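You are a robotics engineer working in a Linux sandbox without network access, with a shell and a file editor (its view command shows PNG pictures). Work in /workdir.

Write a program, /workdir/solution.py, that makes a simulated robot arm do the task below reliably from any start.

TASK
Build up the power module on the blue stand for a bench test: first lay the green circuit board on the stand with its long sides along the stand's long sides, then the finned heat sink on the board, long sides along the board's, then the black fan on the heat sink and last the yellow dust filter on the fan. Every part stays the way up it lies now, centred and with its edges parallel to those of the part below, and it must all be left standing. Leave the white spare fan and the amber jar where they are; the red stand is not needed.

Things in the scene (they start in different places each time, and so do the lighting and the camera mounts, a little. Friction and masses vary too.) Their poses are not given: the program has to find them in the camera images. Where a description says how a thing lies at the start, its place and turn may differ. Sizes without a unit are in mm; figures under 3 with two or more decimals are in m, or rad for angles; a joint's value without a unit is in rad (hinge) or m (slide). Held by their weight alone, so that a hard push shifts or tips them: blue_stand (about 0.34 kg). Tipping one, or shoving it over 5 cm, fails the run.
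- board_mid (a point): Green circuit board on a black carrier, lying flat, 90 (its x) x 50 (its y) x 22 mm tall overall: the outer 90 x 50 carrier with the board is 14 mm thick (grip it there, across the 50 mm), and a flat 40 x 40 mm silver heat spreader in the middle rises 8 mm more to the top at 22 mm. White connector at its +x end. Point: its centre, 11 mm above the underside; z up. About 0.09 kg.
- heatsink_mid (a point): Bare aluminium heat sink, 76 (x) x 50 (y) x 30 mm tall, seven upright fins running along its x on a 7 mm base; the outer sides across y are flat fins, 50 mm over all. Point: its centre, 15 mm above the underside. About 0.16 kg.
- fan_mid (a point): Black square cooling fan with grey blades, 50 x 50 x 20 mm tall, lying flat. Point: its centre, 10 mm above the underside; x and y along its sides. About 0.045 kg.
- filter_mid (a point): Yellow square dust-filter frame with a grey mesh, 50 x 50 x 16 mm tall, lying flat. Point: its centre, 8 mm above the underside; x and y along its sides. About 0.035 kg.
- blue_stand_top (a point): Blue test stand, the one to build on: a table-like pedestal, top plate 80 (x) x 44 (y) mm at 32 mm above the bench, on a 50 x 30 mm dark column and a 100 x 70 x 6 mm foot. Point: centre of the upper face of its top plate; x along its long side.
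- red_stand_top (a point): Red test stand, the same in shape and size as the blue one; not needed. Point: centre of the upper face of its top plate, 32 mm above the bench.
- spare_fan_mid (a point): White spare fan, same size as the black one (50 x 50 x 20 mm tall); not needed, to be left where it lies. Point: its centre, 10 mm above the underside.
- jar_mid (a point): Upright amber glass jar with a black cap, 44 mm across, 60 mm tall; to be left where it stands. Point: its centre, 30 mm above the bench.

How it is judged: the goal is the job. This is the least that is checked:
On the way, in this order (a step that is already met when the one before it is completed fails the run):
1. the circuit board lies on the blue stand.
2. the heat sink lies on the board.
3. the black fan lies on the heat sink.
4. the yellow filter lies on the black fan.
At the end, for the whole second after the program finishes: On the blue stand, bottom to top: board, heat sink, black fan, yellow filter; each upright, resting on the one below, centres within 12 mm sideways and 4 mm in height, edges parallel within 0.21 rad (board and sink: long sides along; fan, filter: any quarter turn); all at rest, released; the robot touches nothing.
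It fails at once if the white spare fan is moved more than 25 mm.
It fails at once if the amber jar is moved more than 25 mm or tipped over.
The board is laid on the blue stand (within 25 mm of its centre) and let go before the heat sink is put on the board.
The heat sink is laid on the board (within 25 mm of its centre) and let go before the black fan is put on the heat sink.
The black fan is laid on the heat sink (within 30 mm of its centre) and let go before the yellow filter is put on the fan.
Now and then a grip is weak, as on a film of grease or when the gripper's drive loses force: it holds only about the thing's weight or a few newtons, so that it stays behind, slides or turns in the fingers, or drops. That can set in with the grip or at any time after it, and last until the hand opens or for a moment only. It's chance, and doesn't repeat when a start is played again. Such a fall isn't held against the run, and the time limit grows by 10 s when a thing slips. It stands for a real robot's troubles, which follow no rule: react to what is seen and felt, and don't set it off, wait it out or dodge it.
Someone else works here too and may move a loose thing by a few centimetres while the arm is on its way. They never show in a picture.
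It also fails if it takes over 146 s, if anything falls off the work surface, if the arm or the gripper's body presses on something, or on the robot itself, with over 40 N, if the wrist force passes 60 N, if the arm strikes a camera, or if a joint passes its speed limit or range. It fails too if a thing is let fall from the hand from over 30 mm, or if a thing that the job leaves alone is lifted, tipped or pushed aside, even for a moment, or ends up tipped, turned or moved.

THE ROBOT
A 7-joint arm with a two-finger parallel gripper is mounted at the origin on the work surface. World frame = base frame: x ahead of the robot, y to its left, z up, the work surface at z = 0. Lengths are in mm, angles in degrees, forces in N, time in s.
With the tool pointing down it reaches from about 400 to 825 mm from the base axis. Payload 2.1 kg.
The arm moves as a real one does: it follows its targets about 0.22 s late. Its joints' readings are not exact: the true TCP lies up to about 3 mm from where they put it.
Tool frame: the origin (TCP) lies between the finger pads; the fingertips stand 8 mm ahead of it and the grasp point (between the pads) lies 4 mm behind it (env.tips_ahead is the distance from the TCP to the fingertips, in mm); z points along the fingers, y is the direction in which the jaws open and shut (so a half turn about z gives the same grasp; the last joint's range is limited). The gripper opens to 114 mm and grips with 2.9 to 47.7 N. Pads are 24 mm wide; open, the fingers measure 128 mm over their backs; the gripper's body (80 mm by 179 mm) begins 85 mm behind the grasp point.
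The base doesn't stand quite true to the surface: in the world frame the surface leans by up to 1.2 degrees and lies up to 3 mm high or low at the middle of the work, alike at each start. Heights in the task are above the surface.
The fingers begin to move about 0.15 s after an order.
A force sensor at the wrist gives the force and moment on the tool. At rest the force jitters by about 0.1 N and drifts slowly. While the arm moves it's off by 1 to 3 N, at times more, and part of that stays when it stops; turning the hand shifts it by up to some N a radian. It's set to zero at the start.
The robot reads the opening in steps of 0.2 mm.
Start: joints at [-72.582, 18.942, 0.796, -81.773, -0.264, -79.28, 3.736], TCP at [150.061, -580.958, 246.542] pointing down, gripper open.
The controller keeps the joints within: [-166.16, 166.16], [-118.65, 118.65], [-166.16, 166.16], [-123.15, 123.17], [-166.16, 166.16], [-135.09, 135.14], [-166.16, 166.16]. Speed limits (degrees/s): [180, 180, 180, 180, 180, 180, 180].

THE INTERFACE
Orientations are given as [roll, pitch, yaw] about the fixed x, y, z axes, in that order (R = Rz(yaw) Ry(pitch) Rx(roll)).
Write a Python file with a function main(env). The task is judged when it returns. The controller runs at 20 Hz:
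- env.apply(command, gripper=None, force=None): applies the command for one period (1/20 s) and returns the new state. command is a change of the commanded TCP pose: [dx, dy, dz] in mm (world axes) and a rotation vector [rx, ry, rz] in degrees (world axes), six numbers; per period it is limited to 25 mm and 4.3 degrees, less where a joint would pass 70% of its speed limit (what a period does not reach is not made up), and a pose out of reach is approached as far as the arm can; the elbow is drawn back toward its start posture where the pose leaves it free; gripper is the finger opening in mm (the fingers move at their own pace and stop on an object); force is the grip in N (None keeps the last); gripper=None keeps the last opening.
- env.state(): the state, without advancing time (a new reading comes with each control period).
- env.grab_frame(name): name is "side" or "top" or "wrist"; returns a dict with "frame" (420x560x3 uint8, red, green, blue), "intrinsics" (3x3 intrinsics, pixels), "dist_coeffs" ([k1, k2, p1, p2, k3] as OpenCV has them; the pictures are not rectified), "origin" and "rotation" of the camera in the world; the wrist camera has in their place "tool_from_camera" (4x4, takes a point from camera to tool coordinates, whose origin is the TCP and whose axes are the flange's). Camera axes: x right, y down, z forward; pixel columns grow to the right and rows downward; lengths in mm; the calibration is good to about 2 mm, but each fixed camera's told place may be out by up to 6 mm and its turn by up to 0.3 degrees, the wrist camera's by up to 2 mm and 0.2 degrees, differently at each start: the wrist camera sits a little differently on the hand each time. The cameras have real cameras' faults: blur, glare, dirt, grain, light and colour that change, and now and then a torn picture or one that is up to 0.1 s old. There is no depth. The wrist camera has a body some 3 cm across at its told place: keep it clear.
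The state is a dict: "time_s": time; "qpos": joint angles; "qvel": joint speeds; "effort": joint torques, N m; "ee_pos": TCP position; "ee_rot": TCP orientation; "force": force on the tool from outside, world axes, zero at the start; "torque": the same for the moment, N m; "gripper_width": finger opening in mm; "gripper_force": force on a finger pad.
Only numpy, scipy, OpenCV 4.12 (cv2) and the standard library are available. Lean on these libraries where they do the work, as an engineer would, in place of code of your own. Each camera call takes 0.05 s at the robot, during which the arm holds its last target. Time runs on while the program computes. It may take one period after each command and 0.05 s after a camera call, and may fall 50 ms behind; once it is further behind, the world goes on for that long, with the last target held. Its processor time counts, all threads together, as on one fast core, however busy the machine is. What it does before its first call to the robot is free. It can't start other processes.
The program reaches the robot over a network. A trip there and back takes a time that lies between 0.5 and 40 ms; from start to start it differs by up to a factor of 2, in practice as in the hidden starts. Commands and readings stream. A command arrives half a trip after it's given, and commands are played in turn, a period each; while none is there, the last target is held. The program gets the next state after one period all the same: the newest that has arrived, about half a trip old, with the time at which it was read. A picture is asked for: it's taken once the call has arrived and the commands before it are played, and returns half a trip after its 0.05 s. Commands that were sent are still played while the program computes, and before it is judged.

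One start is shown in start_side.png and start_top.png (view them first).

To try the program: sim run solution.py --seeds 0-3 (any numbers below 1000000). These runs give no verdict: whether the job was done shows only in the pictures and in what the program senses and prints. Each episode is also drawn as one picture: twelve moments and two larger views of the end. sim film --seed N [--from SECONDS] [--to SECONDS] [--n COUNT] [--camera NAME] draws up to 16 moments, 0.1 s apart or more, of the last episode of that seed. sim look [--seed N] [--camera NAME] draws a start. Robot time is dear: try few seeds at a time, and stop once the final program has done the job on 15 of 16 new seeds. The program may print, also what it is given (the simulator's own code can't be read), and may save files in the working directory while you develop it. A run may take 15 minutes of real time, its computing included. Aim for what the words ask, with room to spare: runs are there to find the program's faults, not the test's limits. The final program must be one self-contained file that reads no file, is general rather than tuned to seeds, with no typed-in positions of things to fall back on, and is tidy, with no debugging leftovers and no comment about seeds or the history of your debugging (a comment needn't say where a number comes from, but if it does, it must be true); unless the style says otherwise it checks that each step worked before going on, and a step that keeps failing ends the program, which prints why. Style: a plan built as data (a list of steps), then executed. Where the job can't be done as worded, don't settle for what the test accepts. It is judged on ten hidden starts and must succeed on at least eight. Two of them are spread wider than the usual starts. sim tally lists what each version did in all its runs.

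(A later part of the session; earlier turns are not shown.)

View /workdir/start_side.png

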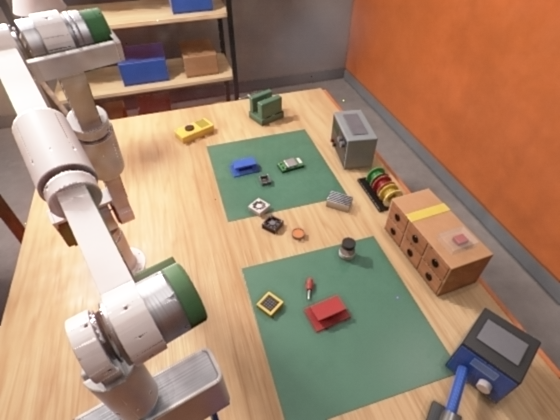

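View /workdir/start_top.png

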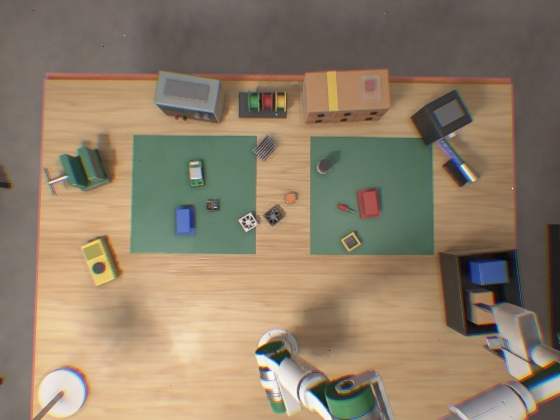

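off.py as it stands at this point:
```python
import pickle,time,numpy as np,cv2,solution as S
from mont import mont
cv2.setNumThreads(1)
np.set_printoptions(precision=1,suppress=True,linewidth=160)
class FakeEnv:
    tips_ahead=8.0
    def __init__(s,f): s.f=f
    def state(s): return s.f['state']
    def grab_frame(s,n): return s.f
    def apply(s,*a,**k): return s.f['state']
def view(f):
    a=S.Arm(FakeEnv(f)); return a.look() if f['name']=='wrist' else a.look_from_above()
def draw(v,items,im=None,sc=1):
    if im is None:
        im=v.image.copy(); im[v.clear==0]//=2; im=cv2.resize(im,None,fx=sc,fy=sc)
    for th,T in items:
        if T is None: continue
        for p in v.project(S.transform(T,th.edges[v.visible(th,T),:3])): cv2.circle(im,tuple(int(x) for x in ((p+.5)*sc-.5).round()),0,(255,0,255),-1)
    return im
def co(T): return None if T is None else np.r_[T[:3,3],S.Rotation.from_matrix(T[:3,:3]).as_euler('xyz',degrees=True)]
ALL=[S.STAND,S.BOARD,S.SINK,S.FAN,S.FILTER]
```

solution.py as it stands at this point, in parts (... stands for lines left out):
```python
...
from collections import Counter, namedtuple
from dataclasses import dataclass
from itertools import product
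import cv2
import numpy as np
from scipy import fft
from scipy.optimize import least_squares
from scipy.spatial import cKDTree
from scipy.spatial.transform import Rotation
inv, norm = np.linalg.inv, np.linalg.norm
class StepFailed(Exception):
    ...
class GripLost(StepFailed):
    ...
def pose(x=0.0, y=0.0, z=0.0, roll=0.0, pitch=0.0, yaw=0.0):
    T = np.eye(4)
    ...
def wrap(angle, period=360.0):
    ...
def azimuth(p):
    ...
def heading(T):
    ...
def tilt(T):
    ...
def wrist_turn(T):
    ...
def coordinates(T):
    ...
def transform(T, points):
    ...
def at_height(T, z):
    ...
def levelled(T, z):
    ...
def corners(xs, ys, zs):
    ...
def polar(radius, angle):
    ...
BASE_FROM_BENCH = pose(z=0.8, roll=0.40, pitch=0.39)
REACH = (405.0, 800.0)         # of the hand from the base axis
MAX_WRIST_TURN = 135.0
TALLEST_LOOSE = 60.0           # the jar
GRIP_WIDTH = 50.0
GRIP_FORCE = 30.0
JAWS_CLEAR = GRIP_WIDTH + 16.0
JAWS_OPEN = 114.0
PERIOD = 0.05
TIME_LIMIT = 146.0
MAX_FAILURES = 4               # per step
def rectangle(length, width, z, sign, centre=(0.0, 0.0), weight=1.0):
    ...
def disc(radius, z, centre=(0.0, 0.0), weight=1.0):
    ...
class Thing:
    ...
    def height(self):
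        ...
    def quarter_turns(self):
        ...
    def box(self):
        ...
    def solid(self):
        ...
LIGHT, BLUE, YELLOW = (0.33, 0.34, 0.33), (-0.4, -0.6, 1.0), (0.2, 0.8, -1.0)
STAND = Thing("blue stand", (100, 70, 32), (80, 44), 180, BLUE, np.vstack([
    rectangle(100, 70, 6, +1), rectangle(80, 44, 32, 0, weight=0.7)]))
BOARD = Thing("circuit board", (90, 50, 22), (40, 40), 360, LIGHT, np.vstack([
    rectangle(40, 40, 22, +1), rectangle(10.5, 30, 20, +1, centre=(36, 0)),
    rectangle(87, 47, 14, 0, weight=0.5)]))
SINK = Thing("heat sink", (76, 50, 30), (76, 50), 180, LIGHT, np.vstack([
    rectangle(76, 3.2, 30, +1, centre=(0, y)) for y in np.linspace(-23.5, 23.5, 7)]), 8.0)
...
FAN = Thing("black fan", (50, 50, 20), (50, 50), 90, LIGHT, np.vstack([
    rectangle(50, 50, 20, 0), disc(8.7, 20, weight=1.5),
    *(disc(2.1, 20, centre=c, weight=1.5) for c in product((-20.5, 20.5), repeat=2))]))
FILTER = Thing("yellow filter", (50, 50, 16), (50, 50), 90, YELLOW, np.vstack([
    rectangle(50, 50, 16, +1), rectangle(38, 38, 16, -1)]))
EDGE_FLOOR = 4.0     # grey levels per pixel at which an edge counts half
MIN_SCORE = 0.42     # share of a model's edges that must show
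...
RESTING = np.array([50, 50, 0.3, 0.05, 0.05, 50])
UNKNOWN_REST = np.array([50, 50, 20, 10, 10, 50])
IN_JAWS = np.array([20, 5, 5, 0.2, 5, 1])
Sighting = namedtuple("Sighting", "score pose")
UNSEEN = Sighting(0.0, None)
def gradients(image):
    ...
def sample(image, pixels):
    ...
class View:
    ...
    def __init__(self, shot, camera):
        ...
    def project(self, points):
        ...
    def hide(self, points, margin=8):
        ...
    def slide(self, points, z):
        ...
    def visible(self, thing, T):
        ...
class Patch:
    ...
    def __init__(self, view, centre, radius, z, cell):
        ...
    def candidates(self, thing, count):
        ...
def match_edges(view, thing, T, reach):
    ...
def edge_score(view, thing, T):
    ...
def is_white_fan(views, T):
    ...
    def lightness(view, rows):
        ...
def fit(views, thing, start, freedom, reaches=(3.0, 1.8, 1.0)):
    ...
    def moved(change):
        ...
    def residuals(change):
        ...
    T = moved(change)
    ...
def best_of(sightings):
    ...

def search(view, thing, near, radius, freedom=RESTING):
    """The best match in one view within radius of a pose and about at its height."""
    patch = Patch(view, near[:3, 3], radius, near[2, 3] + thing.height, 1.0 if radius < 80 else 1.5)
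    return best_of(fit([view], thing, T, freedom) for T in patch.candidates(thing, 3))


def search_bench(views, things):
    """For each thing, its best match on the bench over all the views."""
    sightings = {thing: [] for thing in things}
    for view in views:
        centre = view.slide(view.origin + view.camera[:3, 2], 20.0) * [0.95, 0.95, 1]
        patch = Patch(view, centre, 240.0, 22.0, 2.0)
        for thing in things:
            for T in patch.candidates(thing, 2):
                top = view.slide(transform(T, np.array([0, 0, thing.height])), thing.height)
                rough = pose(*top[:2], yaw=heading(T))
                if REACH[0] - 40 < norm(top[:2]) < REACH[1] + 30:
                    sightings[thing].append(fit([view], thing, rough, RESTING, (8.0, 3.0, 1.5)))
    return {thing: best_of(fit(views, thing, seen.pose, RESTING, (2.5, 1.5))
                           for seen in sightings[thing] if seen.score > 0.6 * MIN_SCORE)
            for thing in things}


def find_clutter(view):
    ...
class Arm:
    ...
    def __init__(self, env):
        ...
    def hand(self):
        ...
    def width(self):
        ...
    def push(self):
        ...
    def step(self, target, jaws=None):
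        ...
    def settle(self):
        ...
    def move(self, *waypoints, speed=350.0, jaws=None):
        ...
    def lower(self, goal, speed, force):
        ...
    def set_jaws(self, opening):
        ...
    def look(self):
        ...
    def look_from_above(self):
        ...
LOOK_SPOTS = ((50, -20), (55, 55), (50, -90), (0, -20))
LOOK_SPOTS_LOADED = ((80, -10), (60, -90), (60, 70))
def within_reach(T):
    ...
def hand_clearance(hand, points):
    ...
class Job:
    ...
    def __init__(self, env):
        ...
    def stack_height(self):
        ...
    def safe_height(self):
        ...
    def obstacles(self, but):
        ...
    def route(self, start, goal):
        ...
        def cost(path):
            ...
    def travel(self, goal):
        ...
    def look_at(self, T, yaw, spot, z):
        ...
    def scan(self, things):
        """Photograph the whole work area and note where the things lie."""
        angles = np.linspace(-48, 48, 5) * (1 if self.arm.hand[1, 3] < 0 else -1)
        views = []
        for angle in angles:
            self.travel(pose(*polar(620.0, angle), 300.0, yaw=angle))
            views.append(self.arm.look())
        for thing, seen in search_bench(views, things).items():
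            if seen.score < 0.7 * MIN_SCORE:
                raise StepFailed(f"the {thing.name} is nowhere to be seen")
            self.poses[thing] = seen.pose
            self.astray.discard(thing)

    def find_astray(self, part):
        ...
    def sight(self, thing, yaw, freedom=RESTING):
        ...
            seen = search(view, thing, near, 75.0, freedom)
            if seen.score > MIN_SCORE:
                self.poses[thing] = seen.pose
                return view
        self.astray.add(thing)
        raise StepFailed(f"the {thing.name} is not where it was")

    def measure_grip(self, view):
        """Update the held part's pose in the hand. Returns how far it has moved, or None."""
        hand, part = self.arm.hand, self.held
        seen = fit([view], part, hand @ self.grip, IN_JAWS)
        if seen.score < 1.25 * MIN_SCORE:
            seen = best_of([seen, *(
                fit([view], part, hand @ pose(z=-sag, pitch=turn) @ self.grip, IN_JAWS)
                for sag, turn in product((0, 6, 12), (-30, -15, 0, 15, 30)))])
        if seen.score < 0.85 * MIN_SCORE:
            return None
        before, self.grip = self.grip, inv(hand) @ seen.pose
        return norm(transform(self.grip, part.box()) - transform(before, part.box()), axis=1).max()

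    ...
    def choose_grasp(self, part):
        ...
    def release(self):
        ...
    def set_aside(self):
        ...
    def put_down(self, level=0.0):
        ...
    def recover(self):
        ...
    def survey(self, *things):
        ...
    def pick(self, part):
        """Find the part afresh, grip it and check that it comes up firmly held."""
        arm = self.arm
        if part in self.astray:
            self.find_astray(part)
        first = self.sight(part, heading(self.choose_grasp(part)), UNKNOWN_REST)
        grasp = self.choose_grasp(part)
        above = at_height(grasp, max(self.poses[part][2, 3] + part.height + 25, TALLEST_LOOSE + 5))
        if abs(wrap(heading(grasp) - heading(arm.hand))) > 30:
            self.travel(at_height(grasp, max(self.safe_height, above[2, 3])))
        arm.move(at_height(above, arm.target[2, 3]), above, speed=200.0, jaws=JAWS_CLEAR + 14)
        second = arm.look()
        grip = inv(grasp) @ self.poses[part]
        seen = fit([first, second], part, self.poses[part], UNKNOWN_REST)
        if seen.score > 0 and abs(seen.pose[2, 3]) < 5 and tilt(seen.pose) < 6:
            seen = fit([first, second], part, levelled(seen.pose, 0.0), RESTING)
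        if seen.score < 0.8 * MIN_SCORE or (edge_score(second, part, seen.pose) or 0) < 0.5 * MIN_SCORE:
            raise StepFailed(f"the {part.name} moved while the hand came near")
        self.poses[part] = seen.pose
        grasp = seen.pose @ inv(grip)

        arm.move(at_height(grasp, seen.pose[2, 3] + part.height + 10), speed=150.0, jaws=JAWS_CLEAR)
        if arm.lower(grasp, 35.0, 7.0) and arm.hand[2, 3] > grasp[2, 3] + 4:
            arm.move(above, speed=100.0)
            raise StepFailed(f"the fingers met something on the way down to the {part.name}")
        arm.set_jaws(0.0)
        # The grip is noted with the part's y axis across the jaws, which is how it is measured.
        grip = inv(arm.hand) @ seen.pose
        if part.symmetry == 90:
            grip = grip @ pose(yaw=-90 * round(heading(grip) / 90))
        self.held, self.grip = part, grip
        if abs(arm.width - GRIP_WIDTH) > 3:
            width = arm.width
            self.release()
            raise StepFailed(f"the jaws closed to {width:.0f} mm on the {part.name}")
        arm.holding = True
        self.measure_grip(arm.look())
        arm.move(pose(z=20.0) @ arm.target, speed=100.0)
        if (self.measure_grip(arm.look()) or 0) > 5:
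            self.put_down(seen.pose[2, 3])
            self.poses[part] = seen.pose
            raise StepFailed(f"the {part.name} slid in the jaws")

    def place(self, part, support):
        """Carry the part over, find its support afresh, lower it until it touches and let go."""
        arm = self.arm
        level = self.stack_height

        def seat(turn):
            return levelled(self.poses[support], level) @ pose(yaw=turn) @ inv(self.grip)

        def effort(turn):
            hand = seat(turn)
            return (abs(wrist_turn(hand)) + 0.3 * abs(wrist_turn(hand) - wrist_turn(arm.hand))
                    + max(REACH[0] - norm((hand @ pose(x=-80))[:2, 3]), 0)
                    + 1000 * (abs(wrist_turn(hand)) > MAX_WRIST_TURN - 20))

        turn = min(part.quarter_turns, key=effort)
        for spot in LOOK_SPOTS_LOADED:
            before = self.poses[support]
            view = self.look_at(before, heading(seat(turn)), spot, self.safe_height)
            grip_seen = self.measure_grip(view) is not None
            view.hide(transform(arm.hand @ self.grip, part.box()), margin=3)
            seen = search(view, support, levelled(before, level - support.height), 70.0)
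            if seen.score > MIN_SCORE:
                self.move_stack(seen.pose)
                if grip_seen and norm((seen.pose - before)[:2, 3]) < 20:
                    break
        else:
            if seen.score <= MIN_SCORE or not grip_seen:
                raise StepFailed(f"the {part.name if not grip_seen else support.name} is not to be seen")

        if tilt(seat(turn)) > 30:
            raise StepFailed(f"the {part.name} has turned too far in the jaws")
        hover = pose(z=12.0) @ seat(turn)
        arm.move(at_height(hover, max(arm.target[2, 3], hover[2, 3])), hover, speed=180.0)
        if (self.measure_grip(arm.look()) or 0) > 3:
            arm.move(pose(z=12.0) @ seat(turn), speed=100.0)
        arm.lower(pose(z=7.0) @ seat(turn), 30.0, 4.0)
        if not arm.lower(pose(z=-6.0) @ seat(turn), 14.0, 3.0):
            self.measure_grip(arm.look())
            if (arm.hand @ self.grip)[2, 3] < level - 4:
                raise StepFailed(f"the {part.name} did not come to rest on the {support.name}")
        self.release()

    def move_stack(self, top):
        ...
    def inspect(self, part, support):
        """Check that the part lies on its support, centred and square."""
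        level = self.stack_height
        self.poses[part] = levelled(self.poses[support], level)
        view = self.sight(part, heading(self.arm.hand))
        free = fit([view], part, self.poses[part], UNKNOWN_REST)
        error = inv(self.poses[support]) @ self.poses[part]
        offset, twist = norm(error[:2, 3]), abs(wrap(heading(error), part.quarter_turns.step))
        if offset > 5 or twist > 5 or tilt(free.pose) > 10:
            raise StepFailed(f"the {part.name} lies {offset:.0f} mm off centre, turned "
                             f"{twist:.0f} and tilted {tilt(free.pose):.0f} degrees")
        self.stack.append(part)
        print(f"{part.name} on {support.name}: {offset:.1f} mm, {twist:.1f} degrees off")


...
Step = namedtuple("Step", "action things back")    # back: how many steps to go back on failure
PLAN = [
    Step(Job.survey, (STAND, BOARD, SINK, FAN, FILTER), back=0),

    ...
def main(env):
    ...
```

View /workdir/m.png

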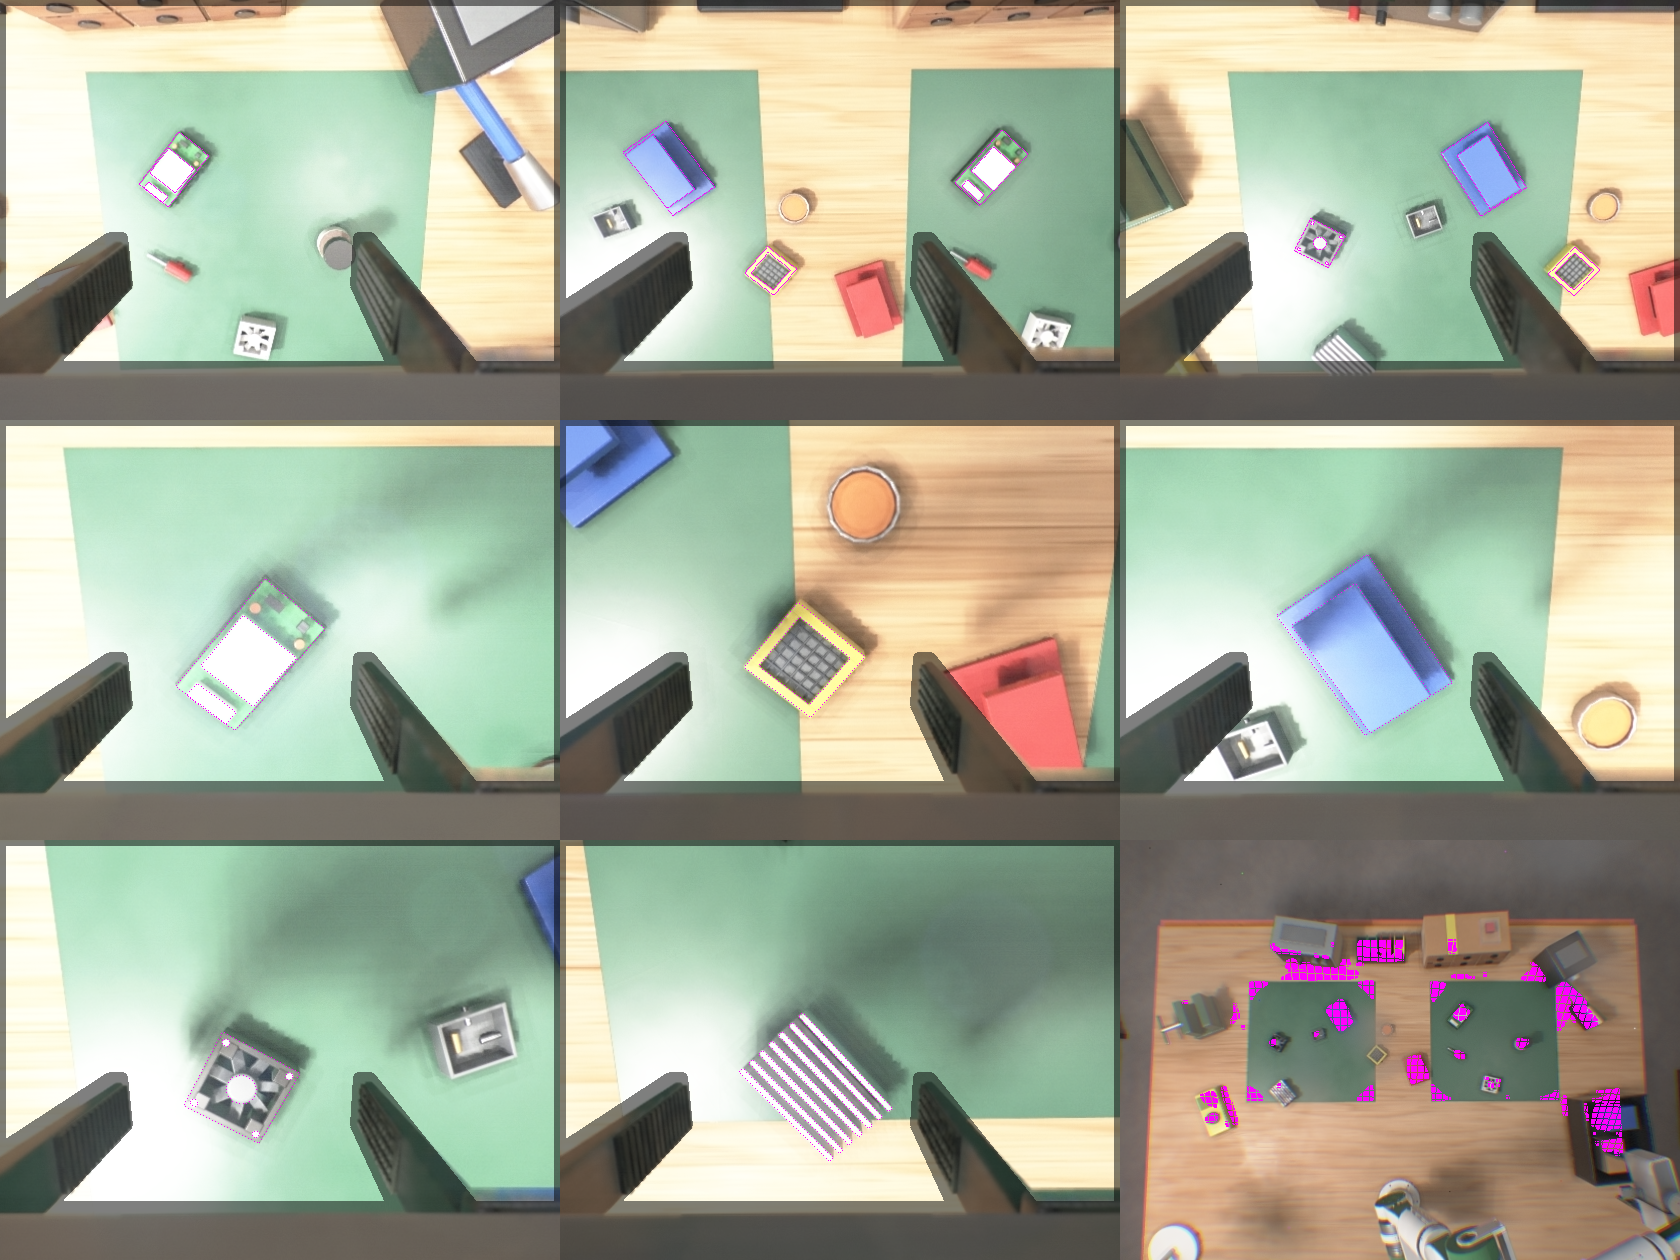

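```bash
cd /workdir; python3 - <<'E'
s=open('solution.py').read()
a=s.index("        first = self.sight(part, heading(self.choose"); b=s.index("        arm.move(at_height(grasp, seen.pose[2, 3] + part.height + 10)")
s=s[:a]+'''        view = self.sight(part, heading(self.choose_grasp(part)), UNKNOWN_REST)
        self.poses[part] = steadied(view, part, self.poses[part])
        grasp = self.choose_grasp(part)
        grip = inv(grasp) @ self.poses[part]
        above = at_height(grasp, max(self.poses[part][2, 3] + part.height + 25, TALLEST_LOOSE + 8))
        arm.move(at_height(above, arm.target[2, 3]), above, speed=200.0, jaws=JAWS_CLEAR + 14)
        view = arm.look()
        seen = best_of([fit([view], part, self.poses[part], UNKNOWN_REST)])
        if seen.score > MIN_SCORE:
            self.poses[part] = steadied(view, part, seen.pose)
        elif search(view, part, self.poses[part], 75.0).score > MIN_SCORE:
            raise StepFailed(f"the {part.name} moved while the hand came near")
        lying = self.poses[part]
        grasp = lying @ inv(grip)

'''.replace("best_of([fit([view], part, self.poses[part], UNKNOWN_REST)])","fit([view], part, self.poses[part], UNKNOWN_REST)")+s[b:]
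a=s.index("        arm.move(at_height(grasp, seen.pose[2, 3] + part.height + 10)"); b=s.index("    def place(")
s=s[:a]+s[a:b].replace("seen.pose","lying")+s[b:]
s=s.replace('''def search_bench(''','''def steadied(view, thing, T):
    """A freely fitted pose, refitted as lying flat on the bench if that is about how it lies."""
    if abs(T[2, 3]) < 6 and tilt(T) < 10:
        flat = fit([view], thing, levelled(T, 0.0), RESTING)
        if flat.score > 0.9 * (edge_score(view, thing, T) or 0):
            return flat.pose
    return T


def search_bench(''')
open('solution.py','w').write(s)
E
cat > hooks.py <<'E'

# ---- development hooks
import pickle, os
np.set_printoptions(precision=1,suppress=True,linewidth=200)
REC=dict(frames=[],states=[],fits=[]);_main=main
def co(T): return None if T is None else np.r_[T[:3,3],Rotation.from_matrix(T[:3,:3]).as_euler('xyz',degrees=True)]
class Rec:
    def __init__(s,env): s.env=env;s.tips_ahead=env.tips_ahead;s.pending=None;s.t=0
    def state(s): return s.env.state()
    def apply(s,c,**k):
        st=s.env.apply(c,**k);REC['states'].append((st,c,k));s.t=st['time_s']
        if s.pending is not None: s.pending['state']=st;s.pending=None
        return st
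    def grab_frame(s,n):
        f=dict(s.env.grab_frame(n));f['name']=n;f['state']=s.env.state();REC['frames'].append(f);s.pending=f;return f
LOG=[]
def log(*a): LOG.append(f"{E.t:6.1f} f{len(REC['frames'])-1} "+' '.join(str(x) for x in a))
def hook(owner,name,show):
    f=owner[name] if isinstance(owner,dict) else getattr(owner,name)
    def g(*a,**k):
        r=f(*a,**k);show(r,*a,**k);return r
    if isinstance(owner,dict): owner[name]=g
    else: setattr(owner,name,g)
def keep(th,T): REC['fits'].append((len(REC['frames'])-1,th.name,T))
hook(globals(),'search',lambda r,v,th,*a,**k:(log('search',th.name,round(r.score,2),co(r.pose)),keep(th,r.pose)))
hook(globals(),'steadied',lambda r,v,th,T:(log('steadied',th.name,round(edge_score(v,th,T) or 0,2),co(T),'->',co(r)),keep(th,r)))
hook(globals(),'search_bench',lambda r,*a:[log('bench',k.name,round(s.score,2),co(s.pose)) for k,s in r.items()])
hook(Job,'measure_grip',lambda r,j,v:(log('grip',j.held.name,None if r is None else round(r,1),round(edge_score(v,j.held,j.arm.hand@j.grip) or 0,2),co(j.grip),'w',round(j.arm.width,1),'F',round(j.arm.state['gripper_force'],1)),keep(j.held,j.arm.hand@j.grip)))
hook(Arm,'lower',lambda r,a,g,s,f:log('lower',r,'hand',co(a.hand),'goal',co(g)[:3]))
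hook(Job,'release',lambda r,j:log('released'))
_print=print
def print(*a): log('PRINT',*a);_print(*a)
def main(env):
    global E
    E=Rec(env)
    try: _main(E)
    finally:
        REC['log']=LOG
        i=0
        while True:
            try: fh=open(f'/workdir/data/r{i}.pkl','xb');break
            except FileExistsError: i+=1
        pickle.dump(REC,fh);fh.close();open(f'/workdir/data/r{i}.txt','w').write('\n'.join(LOG)+'\n');_print('record',i)
E
cat solution.py hooks.py > dev.py; sim run dev.py --seeds 1; cat data/r0.txt
```

```text
seed 1: ran (91.82 s, 3.99 s of it while the program computed)
  peaks (forces smoothed over 0.04 s; joint_speed as a share of its limit): {'wrist_N': 8.55, 'joint_speed': 0.43}
  printed:
    circuit board on blue stand: 0.5 mm, 0.4 degrees off
    heat sink on circuit board: 0.3 mm, 0.1 degrees off
    black fan on heat sink: 0.9 mm, 0.4 degrees off
    yellow filter on black fan: 2.0 mm, 0.1 degrees off
    The power module is built.
    record 0
seed 1 drawn, picture: /workdir/pics/film_4_1.png
1 run
  11.7 f5 bench blue stand 0.62 [ 425.5 -337.3   -0.4    0.     0.   164.8]
  11.7 f5 bench circuit board 0.73 [451.3 254.   -0.1   0.   -0.  -50.7]
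  11.7 f5 bench heat sink 0.75 [642.9 178.4  -0.4  -0.    0.   -1.4]
  11.7 f5 bench black fan 0.53 [ 545.5 -133.7   -0.3   -0.     0.    53.5]
  11.7 f5 bench yellow filter 0.62 [501.3 -25.3   0.    0.    0.   19.5]
  17.3 f6 search circuit board 0.78 [452.4 256.6  -2.1   0.1   0.7 -50.7]
  17.3 f6 steadied circuit board 0.78 [452.4 256.6  -2.1   0.1   0.7 -50.7] -> [452.5 256.5  -0.1   0.    0.  -50.7]
  19.3 f7 steadied circuit board 0.75 [451.  257.   -3.4  -1.4   0.9 -50.5] -> [452.  256.1  -0.3  -0.   -0.  -50.7]
  21.6 f7 lower False hand [452.  256.    4.2  -0.   -0.  -50.7] goal [452.  256.1   3.7]
  22.2 f8 grip circuit board 1.6 0.74 [-0.7  0.2 -4.8 -0.   0.6  0.1] w 49.6 F 30.0
  23.4 f9 grip circuit board 0.7 0.73 [-0.5  0.2 -4.4 -0.   0.4 -0.1] w 49.6 F 30.0
  28.0 f10 grip circuit board 2.5 0.78 [ 0.2  0.1 -2.7 -0.  -0.6 -0. ] w 49.6 F 30.0
  28.0 f10 search blue stand 0.65 [ 424.9 -337.1   -0.1    0.     0.   165.1]
  30.2 f11 grip circuit board 0.5 0.76 [ 0.   0.4 -3.1 -0.1 -0.6  0.1] w 49.6 F 30.0
  30.6 f11 lower False hand [ 425.1 -337.7   44.     0.     0.4  -15. ] goal [ 424.8 -337.5   42.1]
  31.6 f11 lower True hand [ 425.2 -337.7   35.6    0.     0.5  -15. ] goal [ 424.8 -337.5   29.1]
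  33.2 f11 released
  35.4 f12 search circuit board 0.78 [ 425.4 -337.2   31.9    0.     0.   -14.5]
  35.4 f12 PRINT circuit board on blue stand: 0.5 mm, 0.4 degrees off
  38.0 f13 search heat sink 0.79 [643.1 180.1   0.4   1.9   0.9  -1.2]
  38.0 f13 steadied heat sink 0.79 [643.1 180.1   0.4   1.9   0.9  -1.2] -> [643.5 179.1   0.1   0.    0.   -1.2]
  39.5 f14 steadied heat sink 0.81 [642.8 178.5  -0.7  -0.3   0.4  -1.3] -> [643.1 178.6  -0.2  -0.    0.   -1.3]
  41.9 f14 lower False hand [643.  178.6   8.2  -0.    0.   -1.3] goal [643.1 178.6   7.8]
  42.4 f15 grip heat sink 0.5 0.81 [-0.   0.3 -7.7  0.   0.4  0. ] w 49.9 F 30.0
  43.7 f16 grip heat sink 0.1 0.81 [-0.   0.3 -7.7  0.   0.3  0. ] w 49.9 F 30.0
  48.2 f17 grip heat sink 0.8 0.77 [ 0.4  0.4 -7.3  0.  -0.  -0. ] w 49.9 F 30.0
  48.2 f17 search circuit board 0.79 [ 425.3 -337.    32.     0.     0.   -15. ]
  50.5 f18 grip heat sink 0.2 0.8 [ 0.3  0.4 -7.4  0.   0.1 -0. ] w 49.9 F 30.0
  51.0 f18 lower False hand [ 424.7 -337.1   69.5   -0.    -0.1  -15. ] goal [ 424.9 -337.2   68.4]
  51.8 f18 lower True hand [ 424.7 -337.1   61.6    0.    -0.   -15. ] goal [ 424.9 -337.2   55.4]
  53.5 f18 released
  54.7 f19 search heat sink 0.81 [ 425.5 -336.9   54.2    0.    -0.   164.9]
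  54.7 f19 PRINT heat sink on circuit board: 0.3 mm, 0.1 degrees off
  56.6 f20 search black fan 0.63 [ 548.9 -134.7    2.3   -8.2   -0.5   53.5]
  56.6 f20 steadied black fan 0.63 [ 548.9 -134.7    2.3   -8.2   -0.5   53.5] -> [ 546.6 -133.1   -0.    -0.     0.    53.5]
  58.5 f21 steadied black fan 0.65 [ 547.4 -133.7    1.5   -2.8   -2.4   53.3] -> [ 545.9 -133.3   -0.    -0.    -0.    53.6]
  60.7 f21 lower False hand [ 545.8 -133.2    4.4   -0.     0.   -36.4] goal [ 545.9 -133.3    4. ]
  61.2 f22 grip black fan 1.3 0.69 [-0.5  0.3 -4.8  0.   0.4 -0.1] w 49.8 F 30.0
  62.4 f23 grip black fan 0.9 0.68 [-0.9  0.5 -5.4  0.   0.8 -0.1] w 49.8 F 30.0
  66.0 f24 grip black fan 1.7 0.63 [-0.4  0.4 -3.9  0.1  1.   0.1] w 49.8 F 30.0
  66.0 f24 search heat sink 0.79 [ 425.2 -336.5   54.2   -0.     0.   165. ]
  67.5 f25 grip black fan 0.9 0.62 [-0.2  0.3 -3.3  0.1  1.5  0.2] w 49.8 F 30.0
  68.0 f25 lower False hand [ 424.7 -336.6   95.    -0.    -1.3  -15.2] goal [ 425.2 -336.8   94.3]
  68.7 f25 lower True hand [ 425.4 -336.9   88.3   -0.1   -1.5  -15.3] goal [ 425.2 -336.8   81.3]
  70.4 f25 released
  71.6 f26 search black fan 0.58 [ 426.1 -336.7   84.1    0.     0.    74.5]
  71.6 f26 PRINT black fan on heat sink: 0.9 mm, 0.4 degrees off
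  74.0 f27 search yellow filter 0.67 [502.3 -25.2  -0.1  -2.4   0.4  20.2]
  74.0 f27 steadied yellow filter 0.67 [502.3 -25.2  -0.1  -2.4   0.4  20.2] -> [502.2 -24.6  -0.   -0.   -0.   20.1]
  76.4 f28 steadied yellow filter 0.65 [503.  -25.3   1.7  -1.4  -0.1  19.9] -> [502.4 -25.    0.1   0.    0.   19.7]
  78.5 f28 lower False hand [502.2 -25.    4.4   0.    0.   19.7] goal [502.4 -25.    4.1]
  79.1 f29 grip yellow filter 2.1 0.58 [-1.   0.5 -4.8 -0.   1.   0.1] w 49.8 F 30.0
  80.3 f30 grip yellow filter 0.4 0.55 [-1.1  0.5 -5.1 -0.   1.   0. ] w 49.8 F 30.0
  84.6 f31 grip yellow filter 0.1 0.63 [-1.1  0.6 -5.1 -0.   1.2  0. ] w 49.8 F 30.0
  84.6 f31 search black fan 0.59 [ 425.7 -336.6   84.2   -0.    -0.    74.4]
  86.1 f32 grip yellow filter 0.1 0.67 [-1.2  0.5 -5.1 -0.   1.4  0.1] w 49.8 F 30.0
  86.6 f32 lower False hand [ 427.2 -337.8  117.1   -0.    -1.4  -15.7] goal [ 426.6 -337.4  116.1]
  87.5 f32 lower True hand [ 427.  -337.6  108.1   -0.    -1.4  -15.7] goal [ 426.6 -337.4  103.1]
  89.1 f32 released
  90.4 f33 search yellow filter 0.74 [ 427.5 -337.5  104.2    0.     0.    74.3]
  90.4 f33 PRINT yellow filter on black fan: 2.0 mm, 0.1 degrees off
  90.4 f33 PRINT The power module is built.
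```

View /workdir/pics/film_4_1.png

```bash
cd /workdir; cat > show.py <<'E'
import sys
from off import *
R=pickle.load(open(f'data/r{sys.argv[1]}.pkl','rb'))
idx=eval(sys.argv[2]);by={t.name:t for t in ALL};ims=[]
for i in idx:
    v=view(R['frames'][i]);im=draw(v,[(by[n],T) for k,n,T in R['fits'] if k==i]);cv2.putText(im,str(i),(5,410),0,.8,(255,255,0),2);ims.append(im)
mont(ims,3,'m.png')
E
python3 show.py 0 '[10,11,17,18,24,25,26,31,33]'
```

View /workdir/m.png

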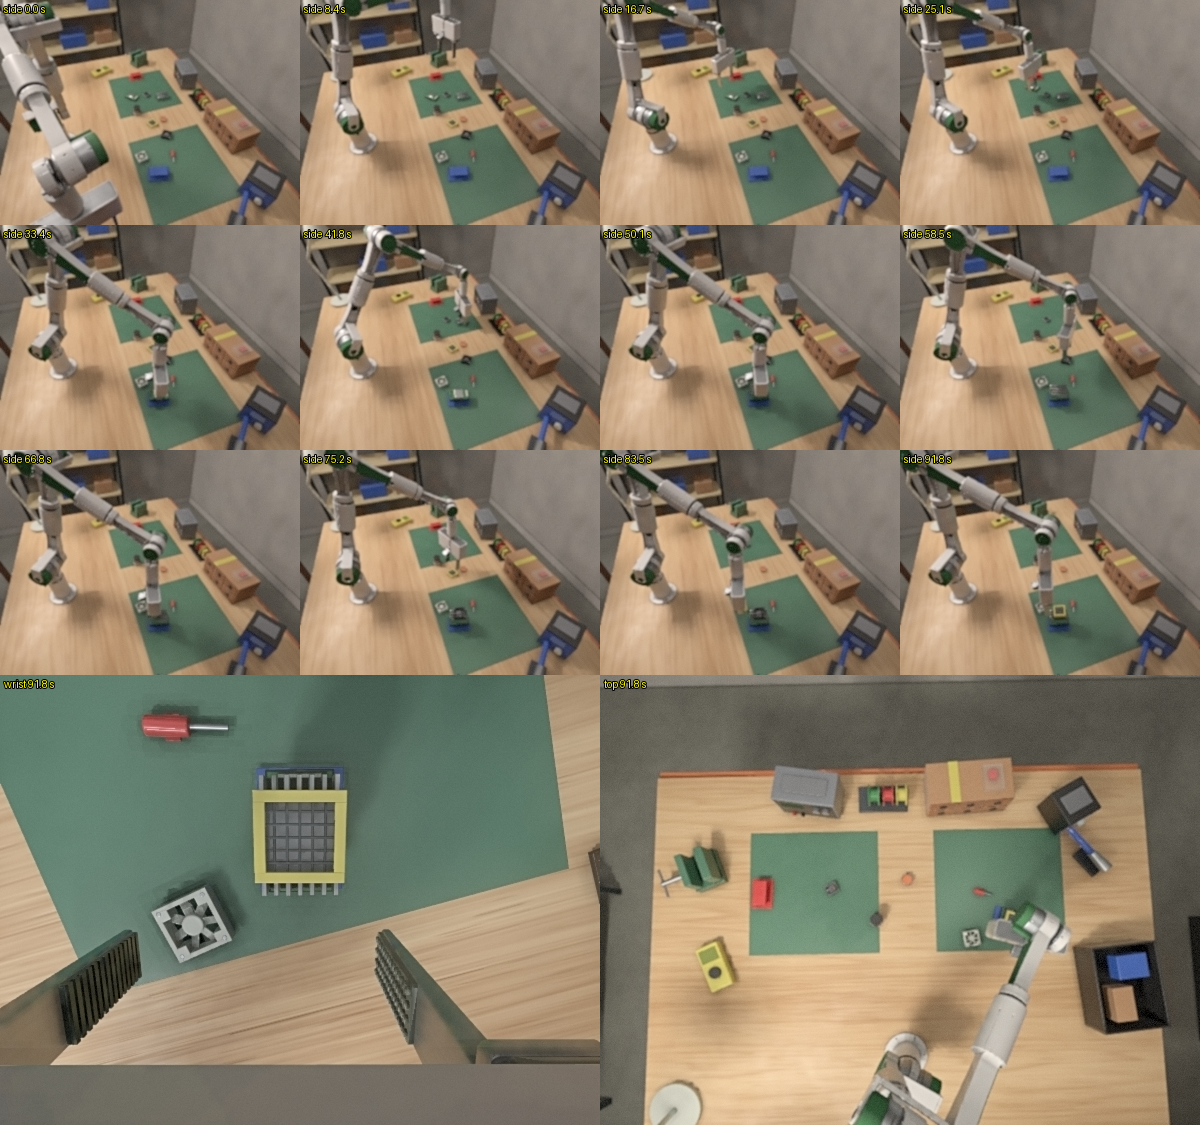

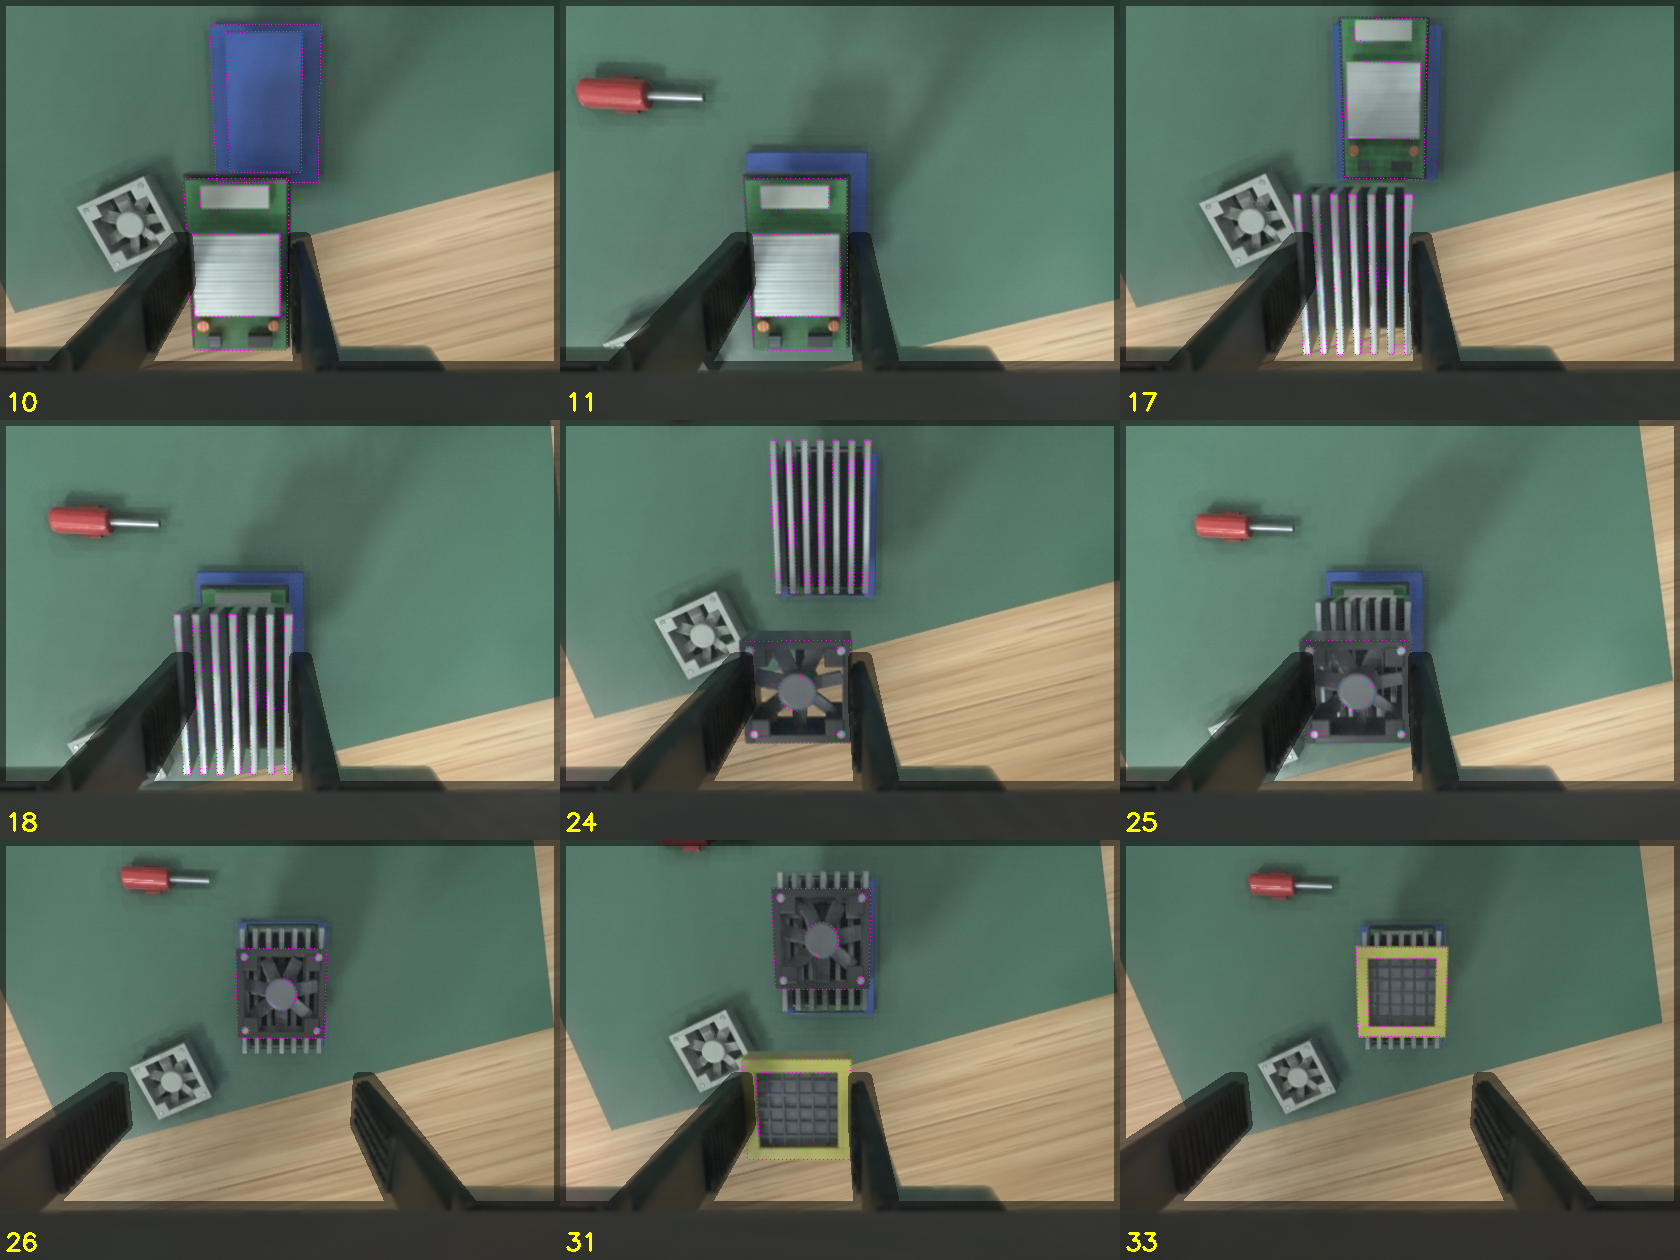

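```bash
cd /workdir; sim run dev.py --seeds 2,5,9,11
```

```text
seed 2: ran (103.44 s, 4.41 s of it while the program computed)
  peaks (forces smoothed over 0.04 s; joint_speed as a share of its limit): {'wrist_N': 9.72, 'joint_speed': 0.34}; upsets: ['board was moved 19 mm at 17.0 s']
  printed:
    24 s, pick: the part slipped from the jaws
    circuit board on blue stand: 0.7 mm, 0.2 degrees off
    heat sink on circuit board: 2.9 mm, 0.7 degrees off
    black fan on heat sink: 1.3 mm, 0.1 degrees off
    yellow filter on black fan: 1.5 mm, 0.2 degrees off
    The power module is built.
    record 3
seed 5: ran (89.38 s, 3.87 s of it while the program computed)
  peaks (forces smoothed over 0.04 s; joint_speed as a share of its limit): {'wrist_N': 10.9, 'joint_speed': 0.62}
  printed:
    circuit board on blue stand: 1.2 mm, 0.4 degrees off
    heat sink on circuit board: 0.9 mm, 0.0 degrees off
    black fan on heat sink: 0.2 mm, 0.4 degrees off
    yellow filter on black fan: 0.7 mm, 0.1 degrees off
    The power module is built.
    record 1
seed 9: ran (112.53 s, 4.38 s of it while the program computed)
  peaks (forces smoothed over 0.04 s; joint_speed as a share of its limit): {'wrist_N': 9.24, 'joint_speed': 0.55}; upsets: ['board was moved 22 mm at 17.3 s']
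  printed:
    circuit board on blue stand: 2.2 mm, 0.5 degrees off
    heat sink on circuit board: 1.0 mm, 0.2 degrees off
    68 s, pick: the part slipped from the jaws
    black fan on heat sink: 0.6 mm, 0.0 degrees off
    yellow filter on black fan: 2.0 mm, 0.3 degrees off
    The power module is built.
    record 4
seed 11: ran (94.95 s, 4.11 s of it while the program computed)
  peaks (forces smoothed over 0.04 s; joint_speed as a share of its limit): {'wrist_N': 9.37, 'joint_speed': 0.48}
  printed:
    circuit board on blue stand: 0.6 mm, 0.2 degrees off
    heat sink on circuit board: 0.4 mm, 0.1 degrees off
    black fan on heat sink: 1.2 mm, 0.4 degrees off
    yellow filter on black fan: 2.4 mm, 0.5 degrees off
    The power module is built.
    record 2
seed 2 drawn, picture: /workdir/pics/film_8_2.png
seed 5 drawn, picture: /workdir/pics/film_8_5.png
seed 9 drawn, picture: /workdir/pics/film_8_9.png
seed 11 drawn, picture: /workdir/pics/film_8_11.png
4 run
```

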